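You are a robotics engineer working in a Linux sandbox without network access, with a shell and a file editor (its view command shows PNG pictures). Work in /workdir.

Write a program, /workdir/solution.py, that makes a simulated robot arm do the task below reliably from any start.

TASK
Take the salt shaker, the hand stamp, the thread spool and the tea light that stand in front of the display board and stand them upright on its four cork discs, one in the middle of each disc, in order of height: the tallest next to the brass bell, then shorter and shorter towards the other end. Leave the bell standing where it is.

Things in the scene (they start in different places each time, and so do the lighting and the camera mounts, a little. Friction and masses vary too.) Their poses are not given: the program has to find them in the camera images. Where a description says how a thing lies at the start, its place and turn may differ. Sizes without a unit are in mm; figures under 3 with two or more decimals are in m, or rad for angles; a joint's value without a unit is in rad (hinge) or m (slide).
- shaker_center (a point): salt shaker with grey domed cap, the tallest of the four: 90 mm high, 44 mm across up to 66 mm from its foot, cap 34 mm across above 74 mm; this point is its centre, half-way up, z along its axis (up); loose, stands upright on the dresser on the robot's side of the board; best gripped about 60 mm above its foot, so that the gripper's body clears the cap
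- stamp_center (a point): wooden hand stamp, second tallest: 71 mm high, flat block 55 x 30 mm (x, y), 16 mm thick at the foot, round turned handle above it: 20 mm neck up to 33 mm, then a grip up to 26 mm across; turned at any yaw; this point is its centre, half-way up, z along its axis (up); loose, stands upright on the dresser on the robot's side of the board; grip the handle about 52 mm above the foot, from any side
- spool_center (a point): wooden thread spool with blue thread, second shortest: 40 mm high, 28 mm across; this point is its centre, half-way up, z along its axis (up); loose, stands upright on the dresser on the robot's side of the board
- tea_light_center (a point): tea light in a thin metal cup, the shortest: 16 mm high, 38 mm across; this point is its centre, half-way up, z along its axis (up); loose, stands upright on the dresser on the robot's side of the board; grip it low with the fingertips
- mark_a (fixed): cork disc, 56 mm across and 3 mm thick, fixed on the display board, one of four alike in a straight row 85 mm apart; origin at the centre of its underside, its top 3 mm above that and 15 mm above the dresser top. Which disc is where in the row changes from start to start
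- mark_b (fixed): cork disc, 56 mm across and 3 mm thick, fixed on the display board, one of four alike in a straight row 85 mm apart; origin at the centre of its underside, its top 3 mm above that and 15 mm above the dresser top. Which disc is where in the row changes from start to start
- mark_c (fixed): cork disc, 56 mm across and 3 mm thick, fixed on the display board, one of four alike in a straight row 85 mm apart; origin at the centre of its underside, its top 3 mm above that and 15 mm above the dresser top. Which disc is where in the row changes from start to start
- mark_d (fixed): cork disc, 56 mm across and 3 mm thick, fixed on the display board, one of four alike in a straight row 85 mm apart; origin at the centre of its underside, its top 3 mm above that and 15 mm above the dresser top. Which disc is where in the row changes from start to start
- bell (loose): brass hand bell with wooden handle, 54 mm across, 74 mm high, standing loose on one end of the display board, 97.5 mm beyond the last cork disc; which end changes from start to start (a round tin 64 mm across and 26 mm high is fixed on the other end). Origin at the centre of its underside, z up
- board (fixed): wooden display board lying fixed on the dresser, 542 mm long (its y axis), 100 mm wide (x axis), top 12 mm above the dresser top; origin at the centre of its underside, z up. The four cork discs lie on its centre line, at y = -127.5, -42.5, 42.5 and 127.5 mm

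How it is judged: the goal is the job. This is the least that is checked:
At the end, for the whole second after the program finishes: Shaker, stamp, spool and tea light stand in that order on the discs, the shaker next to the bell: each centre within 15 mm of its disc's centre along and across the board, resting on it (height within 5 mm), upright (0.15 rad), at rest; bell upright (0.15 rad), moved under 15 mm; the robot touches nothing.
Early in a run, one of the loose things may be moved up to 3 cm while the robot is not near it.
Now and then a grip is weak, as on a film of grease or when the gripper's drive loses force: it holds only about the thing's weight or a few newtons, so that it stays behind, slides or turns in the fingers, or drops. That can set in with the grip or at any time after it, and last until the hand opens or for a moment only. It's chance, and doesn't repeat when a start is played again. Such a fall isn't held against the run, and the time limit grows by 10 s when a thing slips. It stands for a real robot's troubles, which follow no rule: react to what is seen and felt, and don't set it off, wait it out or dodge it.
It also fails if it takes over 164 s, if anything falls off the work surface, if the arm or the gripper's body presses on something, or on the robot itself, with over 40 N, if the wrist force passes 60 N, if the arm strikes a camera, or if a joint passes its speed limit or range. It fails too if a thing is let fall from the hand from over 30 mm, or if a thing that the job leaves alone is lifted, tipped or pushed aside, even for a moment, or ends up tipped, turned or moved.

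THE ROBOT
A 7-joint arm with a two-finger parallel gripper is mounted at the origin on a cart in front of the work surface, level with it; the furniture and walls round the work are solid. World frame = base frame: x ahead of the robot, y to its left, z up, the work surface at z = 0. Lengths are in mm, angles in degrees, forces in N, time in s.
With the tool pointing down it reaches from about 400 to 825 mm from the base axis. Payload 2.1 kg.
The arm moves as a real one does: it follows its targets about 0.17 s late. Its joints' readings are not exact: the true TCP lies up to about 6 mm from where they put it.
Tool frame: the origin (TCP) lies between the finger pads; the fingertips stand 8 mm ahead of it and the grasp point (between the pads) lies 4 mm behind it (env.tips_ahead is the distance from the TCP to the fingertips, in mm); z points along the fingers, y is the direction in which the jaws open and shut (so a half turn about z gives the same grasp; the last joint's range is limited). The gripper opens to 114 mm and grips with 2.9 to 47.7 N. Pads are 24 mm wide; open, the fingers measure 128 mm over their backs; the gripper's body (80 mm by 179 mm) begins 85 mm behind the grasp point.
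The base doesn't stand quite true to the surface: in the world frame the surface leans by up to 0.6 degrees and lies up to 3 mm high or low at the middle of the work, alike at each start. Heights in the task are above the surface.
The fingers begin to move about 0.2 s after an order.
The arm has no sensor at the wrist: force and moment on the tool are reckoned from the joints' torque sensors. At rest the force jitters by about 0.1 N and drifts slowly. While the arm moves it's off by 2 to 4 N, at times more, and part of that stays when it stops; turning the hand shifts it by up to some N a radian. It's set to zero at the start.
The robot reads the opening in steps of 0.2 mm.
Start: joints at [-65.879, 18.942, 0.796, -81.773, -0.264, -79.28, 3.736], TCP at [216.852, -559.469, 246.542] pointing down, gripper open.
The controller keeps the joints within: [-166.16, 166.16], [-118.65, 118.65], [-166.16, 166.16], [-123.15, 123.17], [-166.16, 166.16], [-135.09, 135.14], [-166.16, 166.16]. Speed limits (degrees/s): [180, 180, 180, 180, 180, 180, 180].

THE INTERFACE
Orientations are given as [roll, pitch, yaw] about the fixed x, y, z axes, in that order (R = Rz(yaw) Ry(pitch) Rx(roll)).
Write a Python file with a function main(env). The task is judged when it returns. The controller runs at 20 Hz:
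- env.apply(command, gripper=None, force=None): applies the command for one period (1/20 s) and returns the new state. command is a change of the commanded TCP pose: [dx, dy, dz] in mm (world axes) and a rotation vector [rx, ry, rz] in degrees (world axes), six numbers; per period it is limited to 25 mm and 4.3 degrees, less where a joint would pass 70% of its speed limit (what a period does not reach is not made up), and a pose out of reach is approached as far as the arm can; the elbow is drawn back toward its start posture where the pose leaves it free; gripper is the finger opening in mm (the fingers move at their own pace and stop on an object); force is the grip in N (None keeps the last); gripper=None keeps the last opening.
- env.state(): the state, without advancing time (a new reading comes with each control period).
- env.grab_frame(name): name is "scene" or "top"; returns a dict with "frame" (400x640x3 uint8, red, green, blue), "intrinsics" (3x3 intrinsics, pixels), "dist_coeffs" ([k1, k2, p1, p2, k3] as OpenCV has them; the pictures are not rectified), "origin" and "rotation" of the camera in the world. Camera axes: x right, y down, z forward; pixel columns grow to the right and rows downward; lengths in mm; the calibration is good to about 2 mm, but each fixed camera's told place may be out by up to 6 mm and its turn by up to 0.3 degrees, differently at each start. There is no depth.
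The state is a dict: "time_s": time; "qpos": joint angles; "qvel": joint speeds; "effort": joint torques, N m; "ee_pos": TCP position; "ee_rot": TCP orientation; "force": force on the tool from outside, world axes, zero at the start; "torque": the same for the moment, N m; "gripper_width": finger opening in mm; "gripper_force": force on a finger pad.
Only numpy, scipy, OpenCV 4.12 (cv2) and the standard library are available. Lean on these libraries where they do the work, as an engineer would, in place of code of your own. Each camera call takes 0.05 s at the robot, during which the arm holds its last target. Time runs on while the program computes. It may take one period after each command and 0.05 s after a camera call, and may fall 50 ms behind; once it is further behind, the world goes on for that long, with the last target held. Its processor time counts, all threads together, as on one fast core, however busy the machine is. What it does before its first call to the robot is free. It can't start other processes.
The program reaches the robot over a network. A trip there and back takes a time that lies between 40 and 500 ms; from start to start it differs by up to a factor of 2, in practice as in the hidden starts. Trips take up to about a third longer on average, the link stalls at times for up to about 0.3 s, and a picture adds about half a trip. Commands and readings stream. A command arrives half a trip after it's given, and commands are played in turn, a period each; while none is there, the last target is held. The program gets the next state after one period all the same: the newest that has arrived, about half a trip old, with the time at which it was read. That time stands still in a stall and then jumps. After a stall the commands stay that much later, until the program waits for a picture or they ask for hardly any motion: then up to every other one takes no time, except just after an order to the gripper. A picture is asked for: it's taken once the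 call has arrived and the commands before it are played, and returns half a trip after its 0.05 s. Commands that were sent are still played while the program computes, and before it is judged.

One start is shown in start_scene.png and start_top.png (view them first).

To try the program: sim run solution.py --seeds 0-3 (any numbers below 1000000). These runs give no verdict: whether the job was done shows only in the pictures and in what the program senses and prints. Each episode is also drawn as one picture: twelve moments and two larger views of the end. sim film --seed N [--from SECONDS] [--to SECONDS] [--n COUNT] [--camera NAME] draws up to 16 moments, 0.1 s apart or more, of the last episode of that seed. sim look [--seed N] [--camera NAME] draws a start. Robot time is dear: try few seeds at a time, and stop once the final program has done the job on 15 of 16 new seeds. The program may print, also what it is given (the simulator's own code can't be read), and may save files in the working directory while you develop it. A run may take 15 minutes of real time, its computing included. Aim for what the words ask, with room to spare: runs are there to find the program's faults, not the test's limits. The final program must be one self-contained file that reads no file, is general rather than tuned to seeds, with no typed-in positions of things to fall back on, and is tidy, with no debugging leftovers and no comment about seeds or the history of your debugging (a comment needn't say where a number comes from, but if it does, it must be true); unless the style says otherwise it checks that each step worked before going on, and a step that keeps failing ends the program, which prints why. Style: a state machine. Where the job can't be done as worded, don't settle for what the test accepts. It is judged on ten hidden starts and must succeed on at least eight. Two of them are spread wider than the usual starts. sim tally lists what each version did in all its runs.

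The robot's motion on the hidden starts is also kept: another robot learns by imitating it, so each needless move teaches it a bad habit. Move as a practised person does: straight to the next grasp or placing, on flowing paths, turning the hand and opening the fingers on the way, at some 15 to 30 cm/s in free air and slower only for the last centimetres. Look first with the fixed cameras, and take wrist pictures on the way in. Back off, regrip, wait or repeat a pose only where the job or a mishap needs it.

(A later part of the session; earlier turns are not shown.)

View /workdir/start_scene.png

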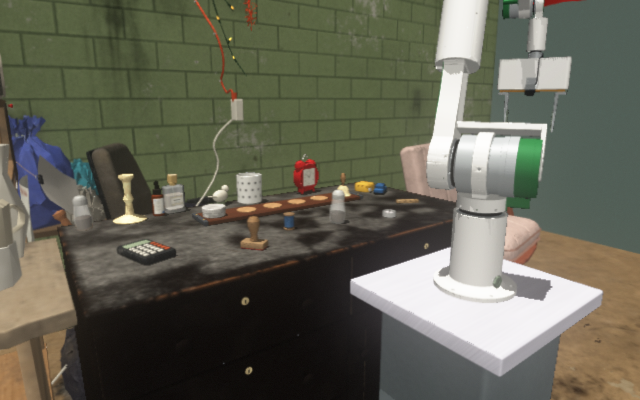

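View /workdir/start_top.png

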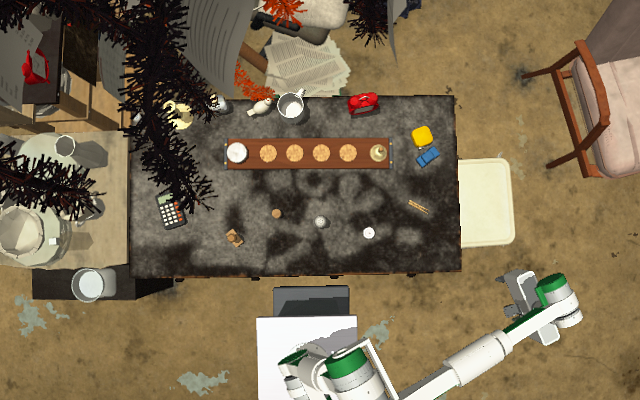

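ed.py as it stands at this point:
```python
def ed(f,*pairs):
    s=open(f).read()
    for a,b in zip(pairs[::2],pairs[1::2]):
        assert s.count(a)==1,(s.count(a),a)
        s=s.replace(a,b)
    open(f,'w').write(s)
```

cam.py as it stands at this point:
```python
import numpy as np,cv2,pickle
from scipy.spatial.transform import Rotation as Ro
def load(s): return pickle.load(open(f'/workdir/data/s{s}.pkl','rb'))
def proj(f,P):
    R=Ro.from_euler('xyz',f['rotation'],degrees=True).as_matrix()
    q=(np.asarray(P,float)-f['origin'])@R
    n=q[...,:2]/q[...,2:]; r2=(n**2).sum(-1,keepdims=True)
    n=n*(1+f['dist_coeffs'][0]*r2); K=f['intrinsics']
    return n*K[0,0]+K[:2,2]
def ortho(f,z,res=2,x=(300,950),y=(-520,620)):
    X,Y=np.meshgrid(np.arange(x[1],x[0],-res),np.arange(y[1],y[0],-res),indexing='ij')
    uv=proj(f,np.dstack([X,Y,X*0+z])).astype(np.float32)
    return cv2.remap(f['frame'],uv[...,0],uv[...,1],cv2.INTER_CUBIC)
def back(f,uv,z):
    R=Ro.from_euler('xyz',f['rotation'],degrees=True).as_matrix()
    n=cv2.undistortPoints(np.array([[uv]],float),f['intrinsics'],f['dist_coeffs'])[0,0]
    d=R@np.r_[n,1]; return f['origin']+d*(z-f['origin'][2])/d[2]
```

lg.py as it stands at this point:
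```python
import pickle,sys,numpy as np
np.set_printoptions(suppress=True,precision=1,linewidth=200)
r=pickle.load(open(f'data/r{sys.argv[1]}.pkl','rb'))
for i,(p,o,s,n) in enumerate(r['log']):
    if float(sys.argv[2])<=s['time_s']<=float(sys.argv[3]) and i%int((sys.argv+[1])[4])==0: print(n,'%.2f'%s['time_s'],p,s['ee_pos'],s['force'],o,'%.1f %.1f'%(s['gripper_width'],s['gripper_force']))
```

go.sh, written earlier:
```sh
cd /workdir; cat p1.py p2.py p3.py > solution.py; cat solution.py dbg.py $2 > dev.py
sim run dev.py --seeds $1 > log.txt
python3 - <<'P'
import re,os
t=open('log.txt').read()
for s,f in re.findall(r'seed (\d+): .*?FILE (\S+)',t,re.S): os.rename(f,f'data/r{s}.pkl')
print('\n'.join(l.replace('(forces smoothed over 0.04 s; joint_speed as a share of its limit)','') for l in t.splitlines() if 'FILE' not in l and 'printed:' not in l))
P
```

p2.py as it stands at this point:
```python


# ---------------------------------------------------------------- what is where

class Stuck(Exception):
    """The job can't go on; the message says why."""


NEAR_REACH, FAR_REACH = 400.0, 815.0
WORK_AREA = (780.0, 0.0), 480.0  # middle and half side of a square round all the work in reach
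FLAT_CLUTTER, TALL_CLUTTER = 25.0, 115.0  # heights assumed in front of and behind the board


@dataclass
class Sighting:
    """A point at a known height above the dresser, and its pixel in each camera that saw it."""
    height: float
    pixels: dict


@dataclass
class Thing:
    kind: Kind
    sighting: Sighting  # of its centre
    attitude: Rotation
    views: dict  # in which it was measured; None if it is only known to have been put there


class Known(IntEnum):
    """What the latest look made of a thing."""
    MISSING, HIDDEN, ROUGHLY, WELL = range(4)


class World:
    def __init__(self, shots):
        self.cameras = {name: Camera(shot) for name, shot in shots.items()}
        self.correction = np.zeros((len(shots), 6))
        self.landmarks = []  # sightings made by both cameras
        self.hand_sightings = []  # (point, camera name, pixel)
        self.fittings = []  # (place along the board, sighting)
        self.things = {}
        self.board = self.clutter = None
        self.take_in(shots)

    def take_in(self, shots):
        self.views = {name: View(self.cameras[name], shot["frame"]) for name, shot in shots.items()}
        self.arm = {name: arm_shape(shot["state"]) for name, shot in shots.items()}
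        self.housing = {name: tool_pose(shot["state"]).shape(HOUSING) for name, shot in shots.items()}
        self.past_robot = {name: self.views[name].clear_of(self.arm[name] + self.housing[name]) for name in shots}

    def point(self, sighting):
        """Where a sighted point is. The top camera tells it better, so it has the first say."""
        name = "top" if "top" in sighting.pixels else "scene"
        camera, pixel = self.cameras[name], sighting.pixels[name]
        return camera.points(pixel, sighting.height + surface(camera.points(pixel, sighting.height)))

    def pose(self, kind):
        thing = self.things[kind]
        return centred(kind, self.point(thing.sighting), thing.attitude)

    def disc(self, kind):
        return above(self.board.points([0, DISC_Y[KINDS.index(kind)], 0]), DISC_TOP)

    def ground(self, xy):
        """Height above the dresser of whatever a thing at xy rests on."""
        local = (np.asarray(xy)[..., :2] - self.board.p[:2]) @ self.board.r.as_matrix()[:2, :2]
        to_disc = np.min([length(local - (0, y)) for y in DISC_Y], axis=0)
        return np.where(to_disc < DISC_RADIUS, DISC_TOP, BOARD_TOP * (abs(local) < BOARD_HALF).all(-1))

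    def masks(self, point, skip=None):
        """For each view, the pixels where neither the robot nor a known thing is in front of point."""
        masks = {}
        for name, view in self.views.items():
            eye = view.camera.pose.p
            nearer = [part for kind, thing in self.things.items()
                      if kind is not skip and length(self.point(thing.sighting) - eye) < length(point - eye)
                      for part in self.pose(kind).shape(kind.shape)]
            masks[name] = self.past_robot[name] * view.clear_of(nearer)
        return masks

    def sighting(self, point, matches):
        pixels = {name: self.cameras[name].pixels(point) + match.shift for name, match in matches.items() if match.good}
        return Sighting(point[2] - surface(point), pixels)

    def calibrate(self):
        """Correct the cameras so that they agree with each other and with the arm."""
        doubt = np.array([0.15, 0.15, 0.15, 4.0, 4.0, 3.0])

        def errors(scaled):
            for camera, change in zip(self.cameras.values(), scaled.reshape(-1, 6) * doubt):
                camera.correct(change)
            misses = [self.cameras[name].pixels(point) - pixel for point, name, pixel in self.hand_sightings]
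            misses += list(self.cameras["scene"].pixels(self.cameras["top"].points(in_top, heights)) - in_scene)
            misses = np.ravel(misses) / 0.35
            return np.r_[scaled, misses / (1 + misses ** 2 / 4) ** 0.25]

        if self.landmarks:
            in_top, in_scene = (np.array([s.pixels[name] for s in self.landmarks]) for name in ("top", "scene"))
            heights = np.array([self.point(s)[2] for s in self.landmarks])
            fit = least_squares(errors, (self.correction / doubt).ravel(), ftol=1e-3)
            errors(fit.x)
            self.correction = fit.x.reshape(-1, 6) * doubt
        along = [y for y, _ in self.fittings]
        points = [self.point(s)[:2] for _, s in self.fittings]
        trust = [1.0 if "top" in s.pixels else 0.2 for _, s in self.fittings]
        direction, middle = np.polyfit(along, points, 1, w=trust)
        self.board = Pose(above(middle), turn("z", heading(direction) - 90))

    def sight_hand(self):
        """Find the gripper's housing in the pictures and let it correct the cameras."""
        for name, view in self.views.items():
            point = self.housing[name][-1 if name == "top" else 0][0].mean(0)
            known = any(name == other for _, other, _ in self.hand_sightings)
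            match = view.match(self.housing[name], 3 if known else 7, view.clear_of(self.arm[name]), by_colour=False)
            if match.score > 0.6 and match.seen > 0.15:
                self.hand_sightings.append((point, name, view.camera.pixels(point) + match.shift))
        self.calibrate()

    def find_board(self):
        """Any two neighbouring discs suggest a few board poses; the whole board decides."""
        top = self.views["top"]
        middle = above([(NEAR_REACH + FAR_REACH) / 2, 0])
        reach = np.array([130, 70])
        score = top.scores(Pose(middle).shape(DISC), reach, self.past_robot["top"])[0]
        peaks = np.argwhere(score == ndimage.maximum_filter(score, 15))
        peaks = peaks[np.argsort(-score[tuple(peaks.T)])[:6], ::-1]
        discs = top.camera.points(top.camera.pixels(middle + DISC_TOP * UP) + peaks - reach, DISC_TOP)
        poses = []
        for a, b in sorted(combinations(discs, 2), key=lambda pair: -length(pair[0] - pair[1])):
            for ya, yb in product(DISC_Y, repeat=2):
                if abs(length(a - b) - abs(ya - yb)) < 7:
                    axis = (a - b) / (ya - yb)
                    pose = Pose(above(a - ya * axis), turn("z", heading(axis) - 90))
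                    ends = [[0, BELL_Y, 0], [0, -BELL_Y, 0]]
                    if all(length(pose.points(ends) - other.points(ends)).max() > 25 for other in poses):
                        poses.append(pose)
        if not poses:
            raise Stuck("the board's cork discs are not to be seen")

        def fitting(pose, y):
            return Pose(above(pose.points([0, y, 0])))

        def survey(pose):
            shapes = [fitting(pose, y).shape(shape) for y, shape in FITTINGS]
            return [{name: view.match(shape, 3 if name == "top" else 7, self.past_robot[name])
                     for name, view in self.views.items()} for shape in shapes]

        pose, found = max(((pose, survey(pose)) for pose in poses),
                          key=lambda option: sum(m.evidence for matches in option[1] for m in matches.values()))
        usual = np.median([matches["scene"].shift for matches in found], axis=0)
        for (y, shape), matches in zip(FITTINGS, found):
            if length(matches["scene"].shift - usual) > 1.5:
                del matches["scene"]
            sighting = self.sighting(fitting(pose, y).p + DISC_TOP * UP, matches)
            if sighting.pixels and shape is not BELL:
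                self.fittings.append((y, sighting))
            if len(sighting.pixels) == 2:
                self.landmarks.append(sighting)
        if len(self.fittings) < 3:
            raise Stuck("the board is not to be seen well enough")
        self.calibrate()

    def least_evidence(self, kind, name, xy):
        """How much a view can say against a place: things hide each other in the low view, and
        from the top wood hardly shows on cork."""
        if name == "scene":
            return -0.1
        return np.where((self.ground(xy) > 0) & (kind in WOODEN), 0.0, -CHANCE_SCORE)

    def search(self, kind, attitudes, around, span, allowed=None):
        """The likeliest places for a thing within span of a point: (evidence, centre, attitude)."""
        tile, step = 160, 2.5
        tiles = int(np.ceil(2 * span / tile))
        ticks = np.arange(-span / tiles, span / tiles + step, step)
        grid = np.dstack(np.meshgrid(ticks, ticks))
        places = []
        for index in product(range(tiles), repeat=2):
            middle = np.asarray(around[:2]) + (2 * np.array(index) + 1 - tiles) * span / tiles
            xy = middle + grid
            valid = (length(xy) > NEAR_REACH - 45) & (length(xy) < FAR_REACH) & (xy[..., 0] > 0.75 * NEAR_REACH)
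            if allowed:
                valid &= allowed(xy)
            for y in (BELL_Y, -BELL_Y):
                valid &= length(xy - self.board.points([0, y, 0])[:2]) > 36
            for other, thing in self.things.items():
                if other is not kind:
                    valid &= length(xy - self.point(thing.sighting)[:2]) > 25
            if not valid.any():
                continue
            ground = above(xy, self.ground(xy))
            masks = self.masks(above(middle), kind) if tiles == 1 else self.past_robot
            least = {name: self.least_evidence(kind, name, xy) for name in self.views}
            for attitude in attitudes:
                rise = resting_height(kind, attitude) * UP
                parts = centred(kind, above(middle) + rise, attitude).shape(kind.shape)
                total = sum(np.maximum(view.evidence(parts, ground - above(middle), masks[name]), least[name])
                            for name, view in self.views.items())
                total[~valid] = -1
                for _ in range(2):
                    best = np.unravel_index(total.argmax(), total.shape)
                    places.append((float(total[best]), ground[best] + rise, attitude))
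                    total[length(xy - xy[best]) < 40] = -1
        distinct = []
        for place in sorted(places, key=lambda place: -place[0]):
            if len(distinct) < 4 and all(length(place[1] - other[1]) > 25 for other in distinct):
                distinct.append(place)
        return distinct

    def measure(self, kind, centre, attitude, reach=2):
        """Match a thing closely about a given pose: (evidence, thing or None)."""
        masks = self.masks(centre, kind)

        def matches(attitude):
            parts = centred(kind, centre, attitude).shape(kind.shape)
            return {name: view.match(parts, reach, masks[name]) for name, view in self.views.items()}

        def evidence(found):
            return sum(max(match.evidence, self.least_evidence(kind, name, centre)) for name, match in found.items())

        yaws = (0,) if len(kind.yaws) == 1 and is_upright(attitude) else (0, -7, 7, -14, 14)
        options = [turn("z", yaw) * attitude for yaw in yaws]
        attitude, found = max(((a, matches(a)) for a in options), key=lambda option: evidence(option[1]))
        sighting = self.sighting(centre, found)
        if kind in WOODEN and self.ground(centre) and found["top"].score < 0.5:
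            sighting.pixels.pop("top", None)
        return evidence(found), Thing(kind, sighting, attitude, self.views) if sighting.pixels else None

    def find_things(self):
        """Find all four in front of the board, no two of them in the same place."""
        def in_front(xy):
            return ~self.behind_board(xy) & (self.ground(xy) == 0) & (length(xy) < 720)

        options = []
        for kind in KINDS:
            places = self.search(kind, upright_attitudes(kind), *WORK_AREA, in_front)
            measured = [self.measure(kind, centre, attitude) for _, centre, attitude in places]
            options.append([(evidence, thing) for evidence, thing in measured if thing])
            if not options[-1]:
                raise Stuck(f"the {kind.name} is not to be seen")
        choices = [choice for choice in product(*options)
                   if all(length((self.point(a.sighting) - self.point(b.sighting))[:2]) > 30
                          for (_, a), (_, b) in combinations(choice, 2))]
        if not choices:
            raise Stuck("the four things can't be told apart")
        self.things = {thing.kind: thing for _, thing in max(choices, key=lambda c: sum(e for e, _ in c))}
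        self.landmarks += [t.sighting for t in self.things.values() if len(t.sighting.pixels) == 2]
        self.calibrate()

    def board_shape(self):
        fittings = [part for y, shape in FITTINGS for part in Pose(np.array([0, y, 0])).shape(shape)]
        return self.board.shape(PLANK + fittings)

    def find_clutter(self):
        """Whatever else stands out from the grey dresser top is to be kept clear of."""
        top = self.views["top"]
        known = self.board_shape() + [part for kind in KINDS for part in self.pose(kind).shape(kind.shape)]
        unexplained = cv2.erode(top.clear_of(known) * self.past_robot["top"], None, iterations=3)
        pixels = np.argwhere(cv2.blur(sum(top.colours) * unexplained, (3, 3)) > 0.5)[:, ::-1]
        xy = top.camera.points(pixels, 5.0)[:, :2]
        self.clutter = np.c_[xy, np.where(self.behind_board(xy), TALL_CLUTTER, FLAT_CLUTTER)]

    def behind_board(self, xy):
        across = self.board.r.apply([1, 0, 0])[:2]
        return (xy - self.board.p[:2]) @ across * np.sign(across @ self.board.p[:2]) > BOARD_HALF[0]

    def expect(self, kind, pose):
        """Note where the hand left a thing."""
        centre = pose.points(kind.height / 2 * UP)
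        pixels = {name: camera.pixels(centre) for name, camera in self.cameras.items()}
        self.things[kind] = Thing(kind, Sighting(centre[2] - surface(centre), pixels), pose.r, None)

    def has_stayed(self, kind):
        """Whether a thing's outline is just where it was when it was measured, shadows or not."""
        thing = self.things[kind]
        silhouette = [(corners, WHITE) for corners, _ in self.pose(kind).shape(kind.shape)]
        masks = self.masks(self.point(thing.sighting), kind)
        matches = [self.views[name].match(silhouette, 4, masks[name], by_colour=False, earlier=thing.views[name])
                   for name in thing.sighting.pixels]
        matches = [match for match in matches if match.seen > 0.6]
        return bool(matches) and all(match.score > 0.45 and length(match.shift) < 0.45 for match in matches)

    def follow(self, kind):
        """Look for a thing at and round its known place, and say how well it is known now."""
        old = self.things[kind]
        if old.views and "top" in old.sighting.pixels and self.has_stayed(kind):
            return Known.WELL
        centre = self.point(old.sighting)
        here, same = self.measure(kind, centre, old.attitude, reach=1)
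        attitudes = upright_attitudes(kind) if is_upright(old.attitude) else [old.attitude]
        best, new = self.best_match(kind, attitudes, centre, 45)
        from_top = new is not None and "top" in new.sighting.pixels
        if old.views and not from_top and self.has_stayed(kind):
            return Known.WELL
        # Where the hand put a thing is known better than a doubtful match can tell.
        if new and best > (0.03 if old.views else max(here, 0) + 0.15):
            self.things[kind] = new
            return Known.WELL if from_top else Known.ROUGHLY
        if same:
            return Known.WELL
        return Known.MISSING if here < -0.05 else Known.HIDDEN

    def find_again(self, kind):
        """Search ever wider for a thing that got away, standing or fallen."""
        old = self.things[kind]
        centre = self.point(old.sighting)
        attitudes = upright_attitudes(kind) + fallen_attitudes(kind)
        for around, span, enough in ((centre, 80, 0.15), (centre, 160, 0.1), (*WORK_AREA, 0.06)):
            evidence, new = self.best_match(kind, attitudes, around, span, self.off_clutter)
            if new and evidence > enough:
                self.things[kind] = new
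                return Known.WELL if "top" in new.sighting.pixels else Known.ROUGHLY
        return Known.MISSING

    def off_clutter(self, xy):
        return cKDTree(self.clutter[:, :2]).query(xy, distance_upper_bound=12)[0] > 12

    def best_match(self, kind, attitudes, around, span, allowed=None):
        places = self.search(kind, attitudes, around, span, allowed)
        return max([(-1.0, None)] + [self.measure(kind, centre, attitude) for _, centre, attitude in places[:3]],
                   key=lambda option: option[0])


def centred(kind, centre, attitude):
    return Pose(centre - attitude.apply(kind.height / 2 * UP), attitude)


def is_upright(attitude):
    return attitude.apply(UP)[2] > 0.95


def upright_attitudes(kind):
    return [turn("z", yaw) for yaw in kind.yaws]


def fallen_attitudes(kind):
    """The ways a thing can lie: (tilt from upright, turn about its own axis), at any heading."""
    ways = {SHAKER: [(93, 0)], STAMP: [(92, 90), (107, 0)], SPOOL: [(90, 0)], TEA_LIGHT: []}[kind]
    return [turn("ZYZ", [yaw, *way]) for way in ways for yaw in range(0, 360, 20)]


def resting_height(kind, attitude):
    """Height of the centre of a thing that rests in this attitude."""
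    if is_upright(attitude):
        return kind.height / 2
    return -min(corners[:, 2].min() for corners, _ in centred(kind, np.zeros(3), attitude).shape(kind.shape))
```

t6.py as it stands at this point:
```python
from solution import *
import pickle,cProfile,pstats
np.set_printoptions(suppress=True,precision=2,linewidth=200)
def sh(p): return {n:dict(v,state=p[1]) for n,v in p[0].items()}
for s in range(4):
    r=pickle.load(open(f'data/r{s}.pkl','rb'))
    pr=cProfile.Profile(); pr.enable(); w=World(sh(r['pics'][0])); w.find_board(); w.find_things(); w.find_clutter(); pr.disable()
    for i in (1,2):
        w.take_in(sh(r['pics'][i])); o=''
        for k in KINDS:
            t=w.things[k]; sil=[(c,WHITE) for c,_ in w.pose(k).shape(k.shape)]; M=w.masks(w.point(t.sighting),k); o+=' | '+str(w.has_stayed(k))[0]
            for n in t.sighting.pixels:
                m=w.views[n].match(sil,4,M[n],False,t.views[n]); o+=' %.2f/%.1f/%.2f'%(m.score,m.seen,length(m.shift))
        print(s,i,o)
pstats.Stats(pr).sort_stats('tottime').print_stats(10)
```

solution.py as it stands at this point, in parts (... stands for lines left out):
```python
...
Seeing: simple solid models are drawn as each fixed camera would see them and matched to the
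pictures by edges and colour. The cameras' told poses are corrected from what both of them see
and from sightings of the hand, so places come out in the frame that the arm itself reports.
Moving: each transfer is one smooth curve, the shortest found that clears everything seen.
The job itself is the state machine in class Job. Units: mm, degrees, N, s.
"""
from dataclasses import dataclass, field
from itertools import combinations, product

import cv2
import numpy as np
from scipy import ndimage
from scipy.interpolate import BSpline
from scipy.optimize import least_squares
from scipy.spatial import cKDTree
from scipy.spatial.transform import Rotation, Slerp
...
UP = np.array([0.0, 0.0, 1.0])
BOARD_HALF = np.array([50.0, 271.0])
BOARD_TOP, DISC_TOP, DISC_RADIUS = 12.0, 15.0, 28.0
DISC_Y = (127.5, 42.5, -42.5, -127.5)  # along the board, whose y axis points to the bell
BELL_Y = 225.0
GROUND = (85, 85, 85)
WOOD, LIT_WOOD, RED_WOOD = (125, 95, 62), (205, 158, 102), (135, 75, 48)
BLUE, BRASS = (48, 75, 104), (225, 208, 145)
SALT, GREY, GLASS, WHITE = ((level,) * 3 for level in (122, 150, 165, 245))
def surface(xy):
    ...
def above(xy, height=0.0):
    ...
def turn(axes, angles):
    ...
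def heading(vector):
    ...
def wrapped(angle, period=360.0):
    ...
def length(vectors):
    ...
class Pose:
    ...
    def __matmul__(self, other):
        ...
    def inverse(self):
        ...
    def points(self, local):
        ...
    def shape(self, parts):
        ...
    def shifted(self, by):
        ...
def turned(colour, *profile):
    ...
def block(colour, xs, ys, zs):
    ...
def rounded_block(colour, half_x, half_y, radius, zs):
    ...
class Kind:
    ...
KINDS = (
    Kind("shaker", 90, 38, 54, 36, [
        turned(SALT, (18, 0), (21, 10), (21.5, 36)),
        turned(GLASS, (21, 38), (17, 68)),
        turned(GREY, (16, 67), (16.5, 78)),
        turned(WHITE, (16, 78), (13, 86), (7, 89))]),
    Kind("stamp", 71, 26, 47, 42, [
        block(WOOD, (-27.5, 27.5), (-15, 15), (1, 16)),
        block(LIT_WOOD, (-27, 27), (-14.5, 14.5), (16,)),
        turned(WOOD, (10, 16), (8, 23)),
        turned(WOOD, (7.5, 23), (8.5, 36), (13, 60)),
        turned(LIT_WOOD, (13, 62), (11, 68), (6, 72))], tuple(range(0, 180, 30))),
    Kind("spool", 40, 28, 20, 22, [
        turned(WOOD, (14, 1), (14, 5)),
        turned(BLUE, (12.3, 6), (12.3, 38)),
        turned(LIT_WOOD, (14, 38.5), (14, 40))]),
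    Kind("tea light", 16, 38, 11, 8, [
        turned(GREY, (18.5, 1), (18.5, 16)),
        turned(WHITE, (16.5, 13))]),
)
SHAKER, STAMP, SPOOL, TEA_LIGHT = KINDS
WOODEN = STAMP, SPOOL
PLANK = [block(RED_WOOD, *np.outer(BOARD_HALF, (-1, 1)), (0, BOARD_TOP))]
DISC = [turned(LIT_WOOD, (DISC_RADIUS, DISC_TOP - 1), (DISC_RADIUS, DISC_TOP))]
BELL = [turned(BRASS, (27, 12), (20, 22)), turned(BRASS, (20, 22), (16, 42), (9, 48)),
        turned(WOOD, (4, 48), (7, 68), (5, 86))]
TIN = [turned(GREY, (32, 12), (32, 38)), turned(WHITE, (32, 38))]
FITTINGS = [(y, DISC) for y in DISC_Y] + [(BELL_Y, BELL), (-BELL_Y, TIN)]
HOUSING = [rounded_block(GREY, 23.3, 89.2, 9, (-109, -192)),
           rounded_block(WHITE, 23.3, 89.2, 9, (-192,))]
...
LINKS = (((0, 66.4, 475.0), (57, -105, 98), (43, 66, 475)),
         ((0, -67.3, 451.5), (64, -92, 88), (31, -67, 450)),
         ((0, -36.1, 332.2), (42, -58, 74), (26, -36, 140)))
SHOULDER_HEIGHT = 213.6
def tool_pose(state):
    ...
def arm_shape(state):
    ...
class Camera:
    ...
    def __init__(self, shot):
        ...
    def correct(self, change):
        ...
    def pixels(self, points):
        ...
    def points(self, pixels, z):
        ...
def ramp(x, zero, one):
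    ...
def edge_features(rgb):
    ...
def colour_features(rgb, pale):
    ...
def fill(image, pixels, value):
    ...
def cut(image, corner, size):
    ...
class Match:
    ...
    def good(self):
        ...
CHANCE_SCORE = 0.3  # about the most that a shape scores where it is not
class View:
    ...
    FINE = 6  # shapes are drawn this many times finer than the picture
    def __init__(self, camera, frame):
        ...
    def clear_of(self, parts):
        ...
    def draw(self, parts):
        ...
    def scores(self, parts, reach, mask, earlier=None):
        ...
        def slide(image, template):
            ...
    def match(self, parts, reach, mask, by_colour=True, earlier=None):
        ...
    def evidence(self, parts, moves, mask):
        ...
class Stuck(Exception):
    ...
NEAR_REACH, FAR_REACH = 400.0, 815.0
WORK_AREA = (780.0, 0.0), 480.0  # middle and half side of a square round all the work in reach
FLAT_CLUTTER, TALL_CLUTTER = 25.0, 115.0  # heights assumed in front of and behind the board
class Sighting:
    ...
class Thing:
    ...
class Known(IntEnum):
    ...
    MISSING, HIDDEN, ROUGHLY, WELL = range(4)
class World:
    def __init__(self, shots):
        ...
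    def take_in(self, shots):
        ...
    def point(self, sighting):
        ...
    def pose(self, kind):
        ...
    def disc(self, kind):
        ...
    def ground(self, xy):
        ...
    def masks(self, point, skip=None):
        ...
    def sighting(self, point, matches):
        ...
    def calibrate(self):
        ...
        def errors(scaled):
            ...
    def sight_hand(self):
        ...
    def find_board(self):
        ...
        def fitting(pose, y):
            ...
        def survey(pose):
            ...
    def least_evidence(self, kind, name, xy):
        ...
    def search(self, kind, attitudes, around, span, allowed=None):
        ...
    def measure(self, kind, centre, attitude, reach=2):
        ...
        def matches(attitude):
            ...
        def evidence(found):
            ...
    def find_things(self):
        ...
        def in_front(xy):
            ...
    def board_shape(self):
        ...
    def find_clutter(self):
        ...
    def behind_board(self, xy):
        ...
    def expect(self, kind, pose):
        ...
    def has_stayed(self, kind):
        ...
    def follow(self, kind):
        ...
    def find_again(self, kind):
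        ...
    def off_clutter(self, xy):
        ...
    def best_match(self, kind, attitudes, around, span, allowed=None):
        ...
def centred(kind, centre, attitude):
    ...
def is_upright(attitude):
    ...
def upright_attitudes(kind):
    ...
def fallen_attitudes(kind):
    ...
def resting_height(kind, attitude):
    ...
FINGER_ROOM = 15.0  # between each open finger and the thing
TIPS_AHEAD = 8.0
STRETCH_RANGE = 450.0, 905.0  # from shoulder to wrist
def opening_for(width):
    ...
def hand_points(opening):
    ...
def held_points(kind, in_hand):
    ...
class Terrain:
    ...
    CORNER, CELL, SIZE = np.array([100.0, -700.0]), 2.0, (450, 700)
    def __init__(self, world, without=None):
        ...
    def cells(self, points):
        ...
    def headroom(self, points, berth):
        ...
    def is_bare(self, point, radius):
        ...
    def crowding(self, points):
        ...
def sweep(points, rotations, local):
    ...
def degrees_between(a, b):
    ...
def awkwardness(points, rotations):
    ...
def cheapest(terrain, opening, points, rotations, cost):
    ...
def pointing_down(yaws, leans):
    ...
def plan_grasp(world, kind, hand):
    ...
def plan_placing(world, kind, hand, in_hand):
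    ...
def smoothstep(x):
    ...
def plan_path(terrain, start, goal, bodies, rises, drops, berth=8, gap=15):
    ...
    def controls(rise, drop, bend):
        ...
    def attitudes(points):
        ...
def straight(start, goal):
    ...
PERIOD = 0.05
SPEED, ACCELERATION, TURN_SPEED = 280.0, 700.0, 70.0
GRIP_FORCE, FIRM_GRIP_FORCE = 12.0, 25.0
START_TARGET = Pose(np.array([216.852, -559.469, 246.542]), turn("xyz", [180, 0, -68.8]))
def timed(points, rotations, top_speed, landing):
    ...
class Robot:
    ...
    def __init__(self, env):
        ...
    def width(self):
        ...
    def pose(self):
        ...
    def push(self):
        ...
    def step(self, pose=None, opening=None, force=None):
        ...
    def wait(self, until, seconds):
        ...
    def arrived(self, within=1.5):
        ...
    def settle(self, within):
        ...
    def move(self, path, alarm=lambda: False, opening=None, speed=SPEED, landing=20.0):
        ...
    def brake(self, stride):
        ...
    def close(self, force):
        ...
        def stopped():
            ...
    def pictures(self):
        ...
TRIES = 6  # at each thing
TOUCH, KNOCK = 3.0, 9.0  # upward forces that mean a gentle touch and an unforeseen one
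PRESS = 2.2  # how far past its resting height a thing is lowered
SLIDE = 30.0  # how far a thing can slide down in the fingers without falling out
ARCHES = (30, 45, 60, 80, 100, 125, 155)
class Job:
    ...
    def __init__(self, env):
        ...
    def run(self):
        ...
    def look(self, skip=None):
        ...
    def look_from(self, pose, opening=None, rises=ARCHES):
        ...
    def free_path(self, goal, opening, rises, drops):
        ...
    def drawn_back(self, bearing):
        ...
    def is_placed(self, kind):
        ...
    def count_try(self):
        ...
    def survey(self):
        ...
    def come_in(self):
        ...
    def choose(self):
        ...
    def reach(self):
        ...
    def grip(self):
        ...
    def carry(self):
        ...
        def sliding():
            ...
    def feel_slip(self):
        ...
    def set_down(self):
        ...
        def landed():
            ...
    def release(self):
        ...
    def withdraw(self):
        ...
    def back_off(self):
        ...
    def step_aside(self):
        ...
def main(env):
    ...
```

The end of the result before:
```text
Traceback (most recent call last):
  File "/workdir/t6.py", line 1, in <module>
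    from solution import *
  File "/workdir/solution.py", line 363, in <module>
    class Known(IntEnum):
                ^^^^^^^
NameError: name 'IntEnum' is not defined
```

```bash
cd /workdir; sed -i 's/^from itertools/from enum import IntEnum\nfrom itertools/' p1.py; cat p1.py p2.py p3.py > solution.py; python3 t6.py
```

```text
0 1  | T 0.00/-0.0/2.83 0.91/1.0/0.33 | T 1.02/1.0/0.03 1.07/1.0/0.02 | T 0.99/0.6/0.04 1.10/1.0/0.06 | T 1.00/1.0/0.01 1.06/1.0/0.01
0 2  | F 0.14/1.0/6.65 -0.06/1.0/5.79 | F 0.92/1.0/5.25 0.67/1.0/4.70 | T 0.72/1.0/0.11 0.72/1.0/0.37 | T 1.00/1.0/0.02 1.07/1.0/0.01
1 1  | T 0.00/0.0/5.66 1.01/1.0/0.07 | T 1.03/1.0/0.03 1.09/1.0/0.09 | T 0.86/1.0/0.15 1.02/1.0/0.11 | T 1.00/1.0/0.00 1.04/1.0/0.01
1 2  | F 0.13/1.0/5.01 0.05/1.0/2.85 | F 0.45/1.0/5.60 0.24/1.0/0.83 | T 0.00/0.0/5.66 1.06/1.0/0.11 | T 0.91/1.0/0.04 1.01/1.0/0.10
2 1  | T 1.05/0.3/0.15 1.02/1.0/0.16 | T 0.97/1.0/0.06 1.03/1.0/0.10 | F 0.19/1.0/5.71 0.38/1.0/3.02 | T 1.00/1.0/0.02 1.02/1.0/0.01
2 2  | F 0.41/1.0/4.86 -0.05/1.0/4.71 | T 1.06/1.0/0.04 1.09/1.0/0.07 | F 0.44/0.5/2.71 0.30/1.0/1.97 | T 1.00/1.0/0.02 1.02/0.9/0.10
3 1  | T 0.00/0.0/5.66 0.71/1.0/0.09 | T 1.02/1.0/0.02 1.03/1.0/0.03 | T 1.01/1.0/0.01 1.07/1.0/0.04 | T 1.00/1.0/0.01
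3 2  | F 0.54/1.0/4.70 0.79/1.0/3.93 | F 0.19/1.0/6.05 0.22/1.0/5.19 | T 0.35/0.4/4.72 0.76/1.0/0.10 | T 1.00/1.0/0.01
         297911 function calls (297471 primitive calls) in 1.214 seconds

   Ordered by: internal time
   List reduced from 389 to 10 due to restriction <10>

   ncalls  tottime  percall  cumtime  percall filename:lineno(function)
     2512    0.505    0.000    0.505    0.000 {matchTemplate}
     2456    0.074    0.000    0.087    0.000 /workdir/solution.py:184(pixels)
     9234    0.070    0.000    0.070    0.000 {method 'reduce' of 'numpy.ufunc' objects}
     4446    0.047    0.000    0.047    0.000 {built-in method numpy._core._multiarray_umath.c_einsum}
     1941    0.042    0.000    0.042    0.000 {warpAffine}
      328    0.037    0.000    0.088    0.000 /workdir/solution.py:399(ground)
      473    0.032    0.000    0.852    0.002 /workdir/solution.py:286(scores)
        4    0.024    0.006    0.797    0.199 /workdir/solution.py:505(search)
      288    0.021    0.000    0.628    0.002 /workdir/solution.py:329(evidence)
```

```bash
cd /workdir; python3 - <<'E'
from ed import ed
ed('p2.py',"""        matches = [self.views[name].match(silhouette, 4, masks[name], by_colour=False, earlier=thing.views[name])
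                   for name in thing.sighting.pixels]
        matches = [match for match in matches if match.seen > 0.6]
        return bool(matches) and all(match.score > 0.45 and length(match.shift) < 0.45 for match in matches)
""","""        for name in thing.sighting.pixels:
            match = self.views[name].match(silhouette, 4, masks[name], by_colour=False, earlier=thing.views[name])
            if match.seen > 0.6:
                return match.score > 0.55 and length(match.shift) < 0.5
        return False
""")
E
bash go.sh 1-4
```

```text
seed 1: ran (30.03 s, 2.17 s of it while the program computed)
  peaks : {'wrist_N': 5.59, 'joint_speed': 0.24}
      look t=4.6 hand=ts cal[-0.4 -6.4] sha:WELL/ts[0. 0.] sta:WELL/ts[0. 0.] spo:WELL/ts[0. 0.] tea:WELL/ts[0. 0.]
    8.3 shaker w 36.1/36.1 dz -0.6 tgt -2.2 push 3.1  look t=8.7 hand=ts cal[ 0.2 -0.5] sha:HIDD/ts[0. 0.] sta:WELL/ts[ -9.3 -18.9] spo:WELL/ts[0. 0.] tea:WELL/ts[0. 0.]
    15.0 stamp w 25.3/25.3 dz -0.9 tgt -2.2 push 3.2  look t=15.5 hand=ts cal[ 0.4 -0. ] sha:WELL/ts[0. 0.] sta:HIDD/ts[0. 0.] spo:WELL/ts[0. 0.] tea:WELL/ts[0. 0.]
    20.1 spool w 27.7/27.7 dz 0.2 tgt -2.2 push 3.6  look t=20.6 hand=ts cal[ 0.4 -0.2] sha:WELL/ts[0. 0.] sta:WELL/ts[0. 0.] spo:HIDD/ts[0. 0.] tea:WELL/ts[0. 0.]
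    25.5 tea light w 37.1/37.1 dz 0.0 tgt -2.2 push 3.2  look t=26.0 hand=ts cal[-0.   0.3] sha:WELL/ts[0. 0.] sta:WELL/ts[0. 0.] spo:WELL/ts[0. 0.] tea:HIDD/ts[0. 0.]
      look t=28.4 hand=ts cal[0.  0.1] sha:WELL/ts[0. 0.] sta:WELL/ts[0. 0.] spo:WELL/ts[0. 0.] tea:WELL/ts[0. 0.]
    final ts[ 2.2 -0.8] s[-14.6  10.5] s[1.9 1.8] ts[-1.7  1.4]
seed 2: ran (31.38 s, 2.43 s of it while the program computed)
  peaks : {'wrist_N': 7.54, 'joint_speed': 0.21}
      look t=6.1 hand=s cal[-1.7 -4.3] sha:WELL/ts[0. 0.] sta:WELL/ts[0. 0.] spo:WELL/ts[ 9.8 26. ] tea:WELL/ts[0. 0.]
    9.7 shaker w 36.7/36.3 dz -0.5 tgt -2.2 push 5.4  look t=10.2 hand=ts cal[ 1.2 -1.2] sha:HIDD/ts[0. 0.] sta:WELL/ts[0. 0.] spo:WELL/ts[0. 0.] tea:WELL/ts[0. 0.]
    15.1 stamp w 25.5/25.5 dz -0.2 tgt -2.2 push 3.2  look t=15.7 hand=ts cal[-0.8 -0.3] sha:HIDD/ts[0. 0.] sta:HIDD/ts[0. 0.] spo:WELL/ts[0. 0.] tea:WELL/ts[0. 0.]
    20.6 spool w 27.7/27.7 dz -0.0 tgt -2.2 push 3.2  look t=21.1 hand=ts cal[-0.7 -0.2] sha:WELL/ts[0. 0.] sta:WELL/ts[0. 0.] spo:HIDD/ts[0. 0.] tea:WELL/ts[0. 0.]
    26.8 tea light w 36.9/36.9 dz -0.1 tgt -2.2 push 3.1  look t=27.4 hand=ts cal[-0.3  0. ] sha:WELL/ts[0. 0.] sta:WELL/ts[0. 0.] spo:WELL/ts[0. 0.] tea:HIDD/ts[0. 0.]
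      look t=29.8 hand=ts cal[-0.1  0.2] sha:WELL/ts[0. 0.] sta:WELL/ts[0. 0.] spo:WELL/ts[0. 0.] tea:WELL/ts[0. 0.]
    final t[ 3.9 -3.3] s[-6.9  7.4] s[1.8 3.3] ts[2.2 2.9]
seed 3: ran (30.32 s, 2.18 s of it while the program computed)
  peaks : {'wrist_N': 7.66, 'joint_speed': 0.23}
      look t=4.5 hand=ts cal[-2.3 -3.7] sha:WELL/ts[0. 0.] sta:WELL/ts[0. 0.] spo:WELL/ts[0. 0.] tea:WELL/t[0. 0.]
    8.4 shaker w 36.5/36.5 dz -0.7 tgt -2.2 push 3.1  look t=8.9 hand=ts cal[ 0.7 -1. ] sha:HIDD/ts[0. 0.] sta:WELL/ts[0. 0.] spo:WELL/ts[0. 0.] tea:WELL/t[ 0.4 -1. ]
    14.6 stamp w 24.9/24.9 dz -0.6 tgt -2.2 push 3.7  look t=15.0 hand=ts cal[-0.1 -0.1] sha:WELL/ts[0. 0.] sta:HIDD/ts[0. 0.] spo:WELL/ts[0. 0.] tea:WELL/t[0. 0.]
    19.6 spool w 27.7/27.7 dz 0.1 tgt -2.2 push 3.3  look t=20.1 hand=ts cal[-0.2 -0.1] sha:WELL/ts[0. 0.] sta:WELL/ts[0. 0.] spo:HIDD/ts[0. 0.] tea:WELL/t[0. 0.]
    25.9 tea light w 36.7/36.7 dz -0.3 tgt -2.2 push 3.7  look t=26.3 hand=ts cal[-0.1  0.1] sha:WELL/ts[0. 0.] sta:WELL/ts[0. 0.] spo:WELL/ts[0. 0.] tea:HIDD/ts[0. 0.]
      look t=28.7 hand=ts cal[-0.1  0.1] sha:WELL/ts[0. 0.] sta:WELL/ts[0. 0.] spo:WELL/ts[0. 0.] tea:WELL/ts[0. 0.]
    final ts[0.4 1.5] s[1.7 1.8] s[1.3 0.8] ts[1.5 0.4]
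seed 4: ran (30.65 s, 2.4 s of it while the program computed)
  peaks : {'wrist_N': 10.7, 'joint_speed': 0.39}
      look t=4.5 hand=ts cal[ 1.8 -5.3] sha:WELL/ts[0. 0.] sta:WELL/s[0. 0.] spo:WELL/ts[0. 0.] tea:WELL/ts[0. 0.]
    8.4 shaker w 36.7/36.7 dz -0.5 tgt -2.2 push 3.1  look t=8.9 hand=ts cal[ 0.5 -1.1] sha:HIDD/ts[0. 0.] sta:WELL/ts[-7.7 14.2] spo:WELL/ts[0. 0.] tea:WELL/ts[0. 0.]
    14.5 stamp w 25.7/25.7 dz 0.0 tgt -2.2 push 3.0  look t=15.0 hand=ts cal[ 0.2 -0.3] sha:WELL/ts[0. 0.] sta:HIDD/ts[0. 0.] spo:WELL/ts[0. 0.] tea:WELL/ts[0. 0.]
    20.7 spool w 27.7/27.7 dz -0.0 tgt -2.2 push 5.3  look t=21.3 hand=ts cal[ 0.3 -0. ] sha:WELL/ts[0. 0.] sta:WELL/ts[0. 0.] spo:HIDD/ts[0. 0.] tea:WELL/ts[0. 0.]
    26.1 tea light w 37.1/37.1 dz 0.1 tgt -2.2 push 4.4  look t=26.6 hand=ts cal[ 0.1 -0.2] sha:WELL/ts[0. 0.] sta:WELL/ts[0. 0.] spo:WELL/ts[0. 0.] tea:HIDD/ts[0. 0.]
      look t=29.0 hand=ts cal[-0.1  0. ] sha:WELL/ts[0. 0.] sta:WELL/ts[0. 0.] spo:WELL/ts[0. 0.] tea:WELL/ts[0. 0.]
    final ts[ 0.9 -0.6] ts[2.2 0.7] s[-1.5  1.4] ts[1.1 0.3]
seed 1 drawn, picture: /workdir/pics/film_40_1.png
seed 2 drawn, picture: /workdir/pics/film_40_2.png
seed 3 drawn, picture: /workdir/pics/film_40_3.png
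seed 4 drawn, picture: /workdir/pics/film_40_4.png
4 run
```

```bash
cd /workdir; cat > ends.py <<'E'
import pickle,sys
from cam import *
from solution import World,KINDS,DISC_Y
rows=[]
for s in sys.argv[1:]:
    r=pickle.load(open(f'data/r{s}.pkl','rb')); w=World(r['pics'][0]); w.find_board(); d=r['pics'][-1]; row=[]
    for n,z,size in(('top',15,(128,48)),('scene',50,(128,48))):
        u=w.cameras[n].pixels(w.board.points([0,25,z])).round()
        c=cv2.resize(cv2.getRectSubPix(d[n]['frame'],size,tuple(u+.5)),None,fx=3.6,fy=3.6,interpolation=cv2.INTER_CUBIC)
        if n=='top':
          for k in KINDS:
            t=(w.cameras[n].pixels(w.disc(k)+[0,0,k.height-4])-u-.5+np.array(size)/2)*3.6; cv2.circle(c,tuple(t.round().astype(int)),1,(0,0,255),-1)
        row.append(c)
    c=np.hstack(row); cv2.putText(c,s,(3,18),0,.7,(255,255,0),2); rows.append(c)
if len(rows)%2: rows.append(rows[0]*0)
cv2.imwrite('m.png',np.vstack([np.hstack(rows[i:i+2]) for i in range(0,len(rows),2)])[...,::-1])
E
python3 ends.py 1 2 3 4; python3 lg.py 3 8.2 15.3 3; python3 -c "
import pickle;print([(a,round(b,1)) for a,b,_,_ in pickle.load(open('data/r3.pkl','rb'))['ev']])"
```

View /workdir/m.png

```text
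set_down 8.23 [628.6  87.1  67.3] [630.6  86.7  69.8] [-0.4 -0.9 -2.7] None 36.5 11.8
set_down 8.38 [628.6  87.1  67.3] [630.   86.8  68.8] [-0.1 -1.1  0.2] None 36.5 11.9
release 9.05 [628.6  87.1  67.3] [628.   87.2  66.6] [-0.1  0.  -1.6] None 66.7 0.0
reach 9.20 [628.6  87.1  75.1] [628.1  87.   66.6] [-0.3 -0.2 -1.6] None 67.9 0.0
reach 9.35 [627.7  87.9  98. ] [627.5  87.   66.7] [-0.7 -0.  -1.8] None 67.9 0.0
reach 9.50 [620.8  93.8 114.4] [625.7  86.7  77.9] [ 0.4 -1.1 -1.4] None 67.9 0.0
reach 9.65 [602.2 109.7 120.9] [626.8  87.3 100.6] [ 0.8 -1.3 -2.4] None 67.9 0.0
reach 9.80 [571.5 134.7 121.6] [618.6  96.4 116.5] [ 0.4 -1.4 -0.9] None 67.9 0.0
reach 9.95 [537.1 158.7 119.8] [595.5 117.5 121.6] [ 1.5 -0.8 -0.3] 56.0 67.9 0.0
reach 10.10 [500.6 179.1 117.1] [564.7 142.4 122.3] [ 1.5 -0.6 -1.3] None 67.9 0.0
reach 10.25 [461.9 195.1 114.1] [529.7 166.8 120.7] [ 0.2 -2.  -1.8] None 65.9 0.0
reach 10.40 [422.1 207.6 109.9] [492.4 186.5 118.2] [ 0.2  0.5 -1.6] None 56.5 0.0
reach 10.55 [388.1 216.3 102.6] [453.6 201.3 115.1] [ 0.7 -0.4 -2.1] None 56.1 0.0
reach 10.70 [371.6 220.3  90.2] [414.4 211.5 110.1] [ 0.7 -0.9 -1.3] None 56.1 0.0
reach 10.85 [367.2 221.4  68.7] [385.1 218.4 101.5] [ 0.2 -0.1 -0.3] None 56.1 0.0
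reach 11.00 [366.9 221.4  55.7] [371.6 222.5  86.7] [ 0.3 -1.1 -0.4] None 56.1 0.0
reach 11.15 [366.9 221.4  49.6] [367.5 223.   69.1] [ 0.1 -1.6 -0.9] None 56.1 0.0
grip 11.30 [366.9 221.4  48.1] [366.9 222.2  56.7] [-0.4 -1.2 -2. ] 0 56.1 0.0
grip 11.45 [366.9 221.4  48.1] [366.9 221.6  50.5] [-0.8  0.3 -1.4] None 56.1 0.0
grip 11.60 [366.9 221.4  48.1] [366.9 221.4  48.7] [-1.  -0.3 -1.3] None 53.9 0.0
grip 11.75 [366.9 221.4  48.1] [366.6 221.1  48. ] [-0.9 -0.3 -1.5] None 35.9 0.0
grip 11.90 [366.9 221.4  48.1] [368.2 222.2  47.8] [ 0.1 -0.  -0.7] None 24.9 11.8
carry 12.05 [366.9 221.4  55.6] [367.3 221.6  47.7] [ 0.5  0.1 -0.9] None 24.9 11.8
carry 12.20 [368.6 219.2  74.9] [363.8 219.2  48.4] [-0.   0.1 -2.7] None 24.9 11.8
carry 12.35 [376.8 208.3  85.6] [365.2 219.6  59.8] [-0.9 -0.2 -2.6] None 24.9 11.8
carry 12.50 [395.2 183.7  90.2] [370.  216.8  76. ] [-1.1  0.6 -2.7] None 24.9 11.8
carry 12.65 [420.7 151.8  91.7] [381.3 202.5  85.7] [-1.3 -0.3 -2.4] None 24.9 11.8
carry 12.80 [448.3 121.4  92. ] [401.9 176.8  91.6] [-1.4  0.2 -1.3] None 24.9 11.8
carry 12.95 [478.1  93.2  91.7] [427.2 146.6  93.3] [ 0.3  0.1 -2.6] None 24.9 11.8
carry 13.10 [510.7  68.3  91.3] [455.1 116.9  93.7] [-0.9 -0.1 -1.7] None 24.9 11.8
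carry 13.25 [545.3  46.2  90.7] [485.6  89.7  93.7] [-1.6 -0.4 -2.2] None 24.9 11.8
carry 13.40 [581.3  26.4  89.4] [518.6  65.3  93.5] [-1.8  0.  -1.4] None 24.9 11.8
carry 13.55 [612.2  10.9  86.5] [553.4  41.5  93. ] [-1.   0.1 -2.4] None 24.9 11.8
carry 13.70 [628.5   2.9  79.7] [588.8  20.7  91.3] [-0.3 -0.7 -1.7] None 24.9 11.8
carry 13.85 [631.9   1.2  68.4] [616.6   7.3  87.3] [-0.3 -1.2 -2.3] None 24.9 11.8
carry 14.00 [632.1   1.2  62.1] [628.2   1.1  78.1] [-0.2 -0.1 -1. ] None 24.9 11.8
set_down 14.15 [632.1   1.2  60.2] [631.3   1.   68.2] [-1.1  0.1 -1.2] None 24.9 11.8
set_down 14.30 [632.1   1.2  60.2] [633.8   1.6  63.8] [-0.5 -0.6 -1.9] None 24.9 11.8
set_down 14.45 [632.1   1.2  60.2] [633.9   1.6  62. ] [-0.1 -0.9 -0.6] None 24.9 11.8
release 14.60 [632.1   1.2  60.2] [634.2   1.6  61.7] [-0.5 -0.4  3. ] 56.0 24.9 11.6
reach 15.30 [632.1   1.2  63.6] [631.    1.5  58.9] [-0.4 -0.7 -1. ] None 55.9 0.0
[('survey', 0.0), ('come_in', 0.4), ('choose', 4.5), ('reach', 4.5), ('grip', 5.4), ('carry', 6.1), ('set_down', 8.0), ('release', 8.4), ('choose', 9.1), ('reach', 9.1), ('grip', 11.2), ('carry', 11.9), ('set_down', 14.1), ('release', 14.6), ('choose', 15.2), ('reach', 15.2), ('grip', 17.1), ('carry', 17.7), ('set_down', 19.2), ('release', 19.6), ('choose', 20.3), ('reach', 20.3), ('grip', 22.5), ('carry', 23.1), ('set_down', 25.5), ('release', 25.9), ('choose', 26.6), ('withdraw', 26.6), ('choose', 28.7)]
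```

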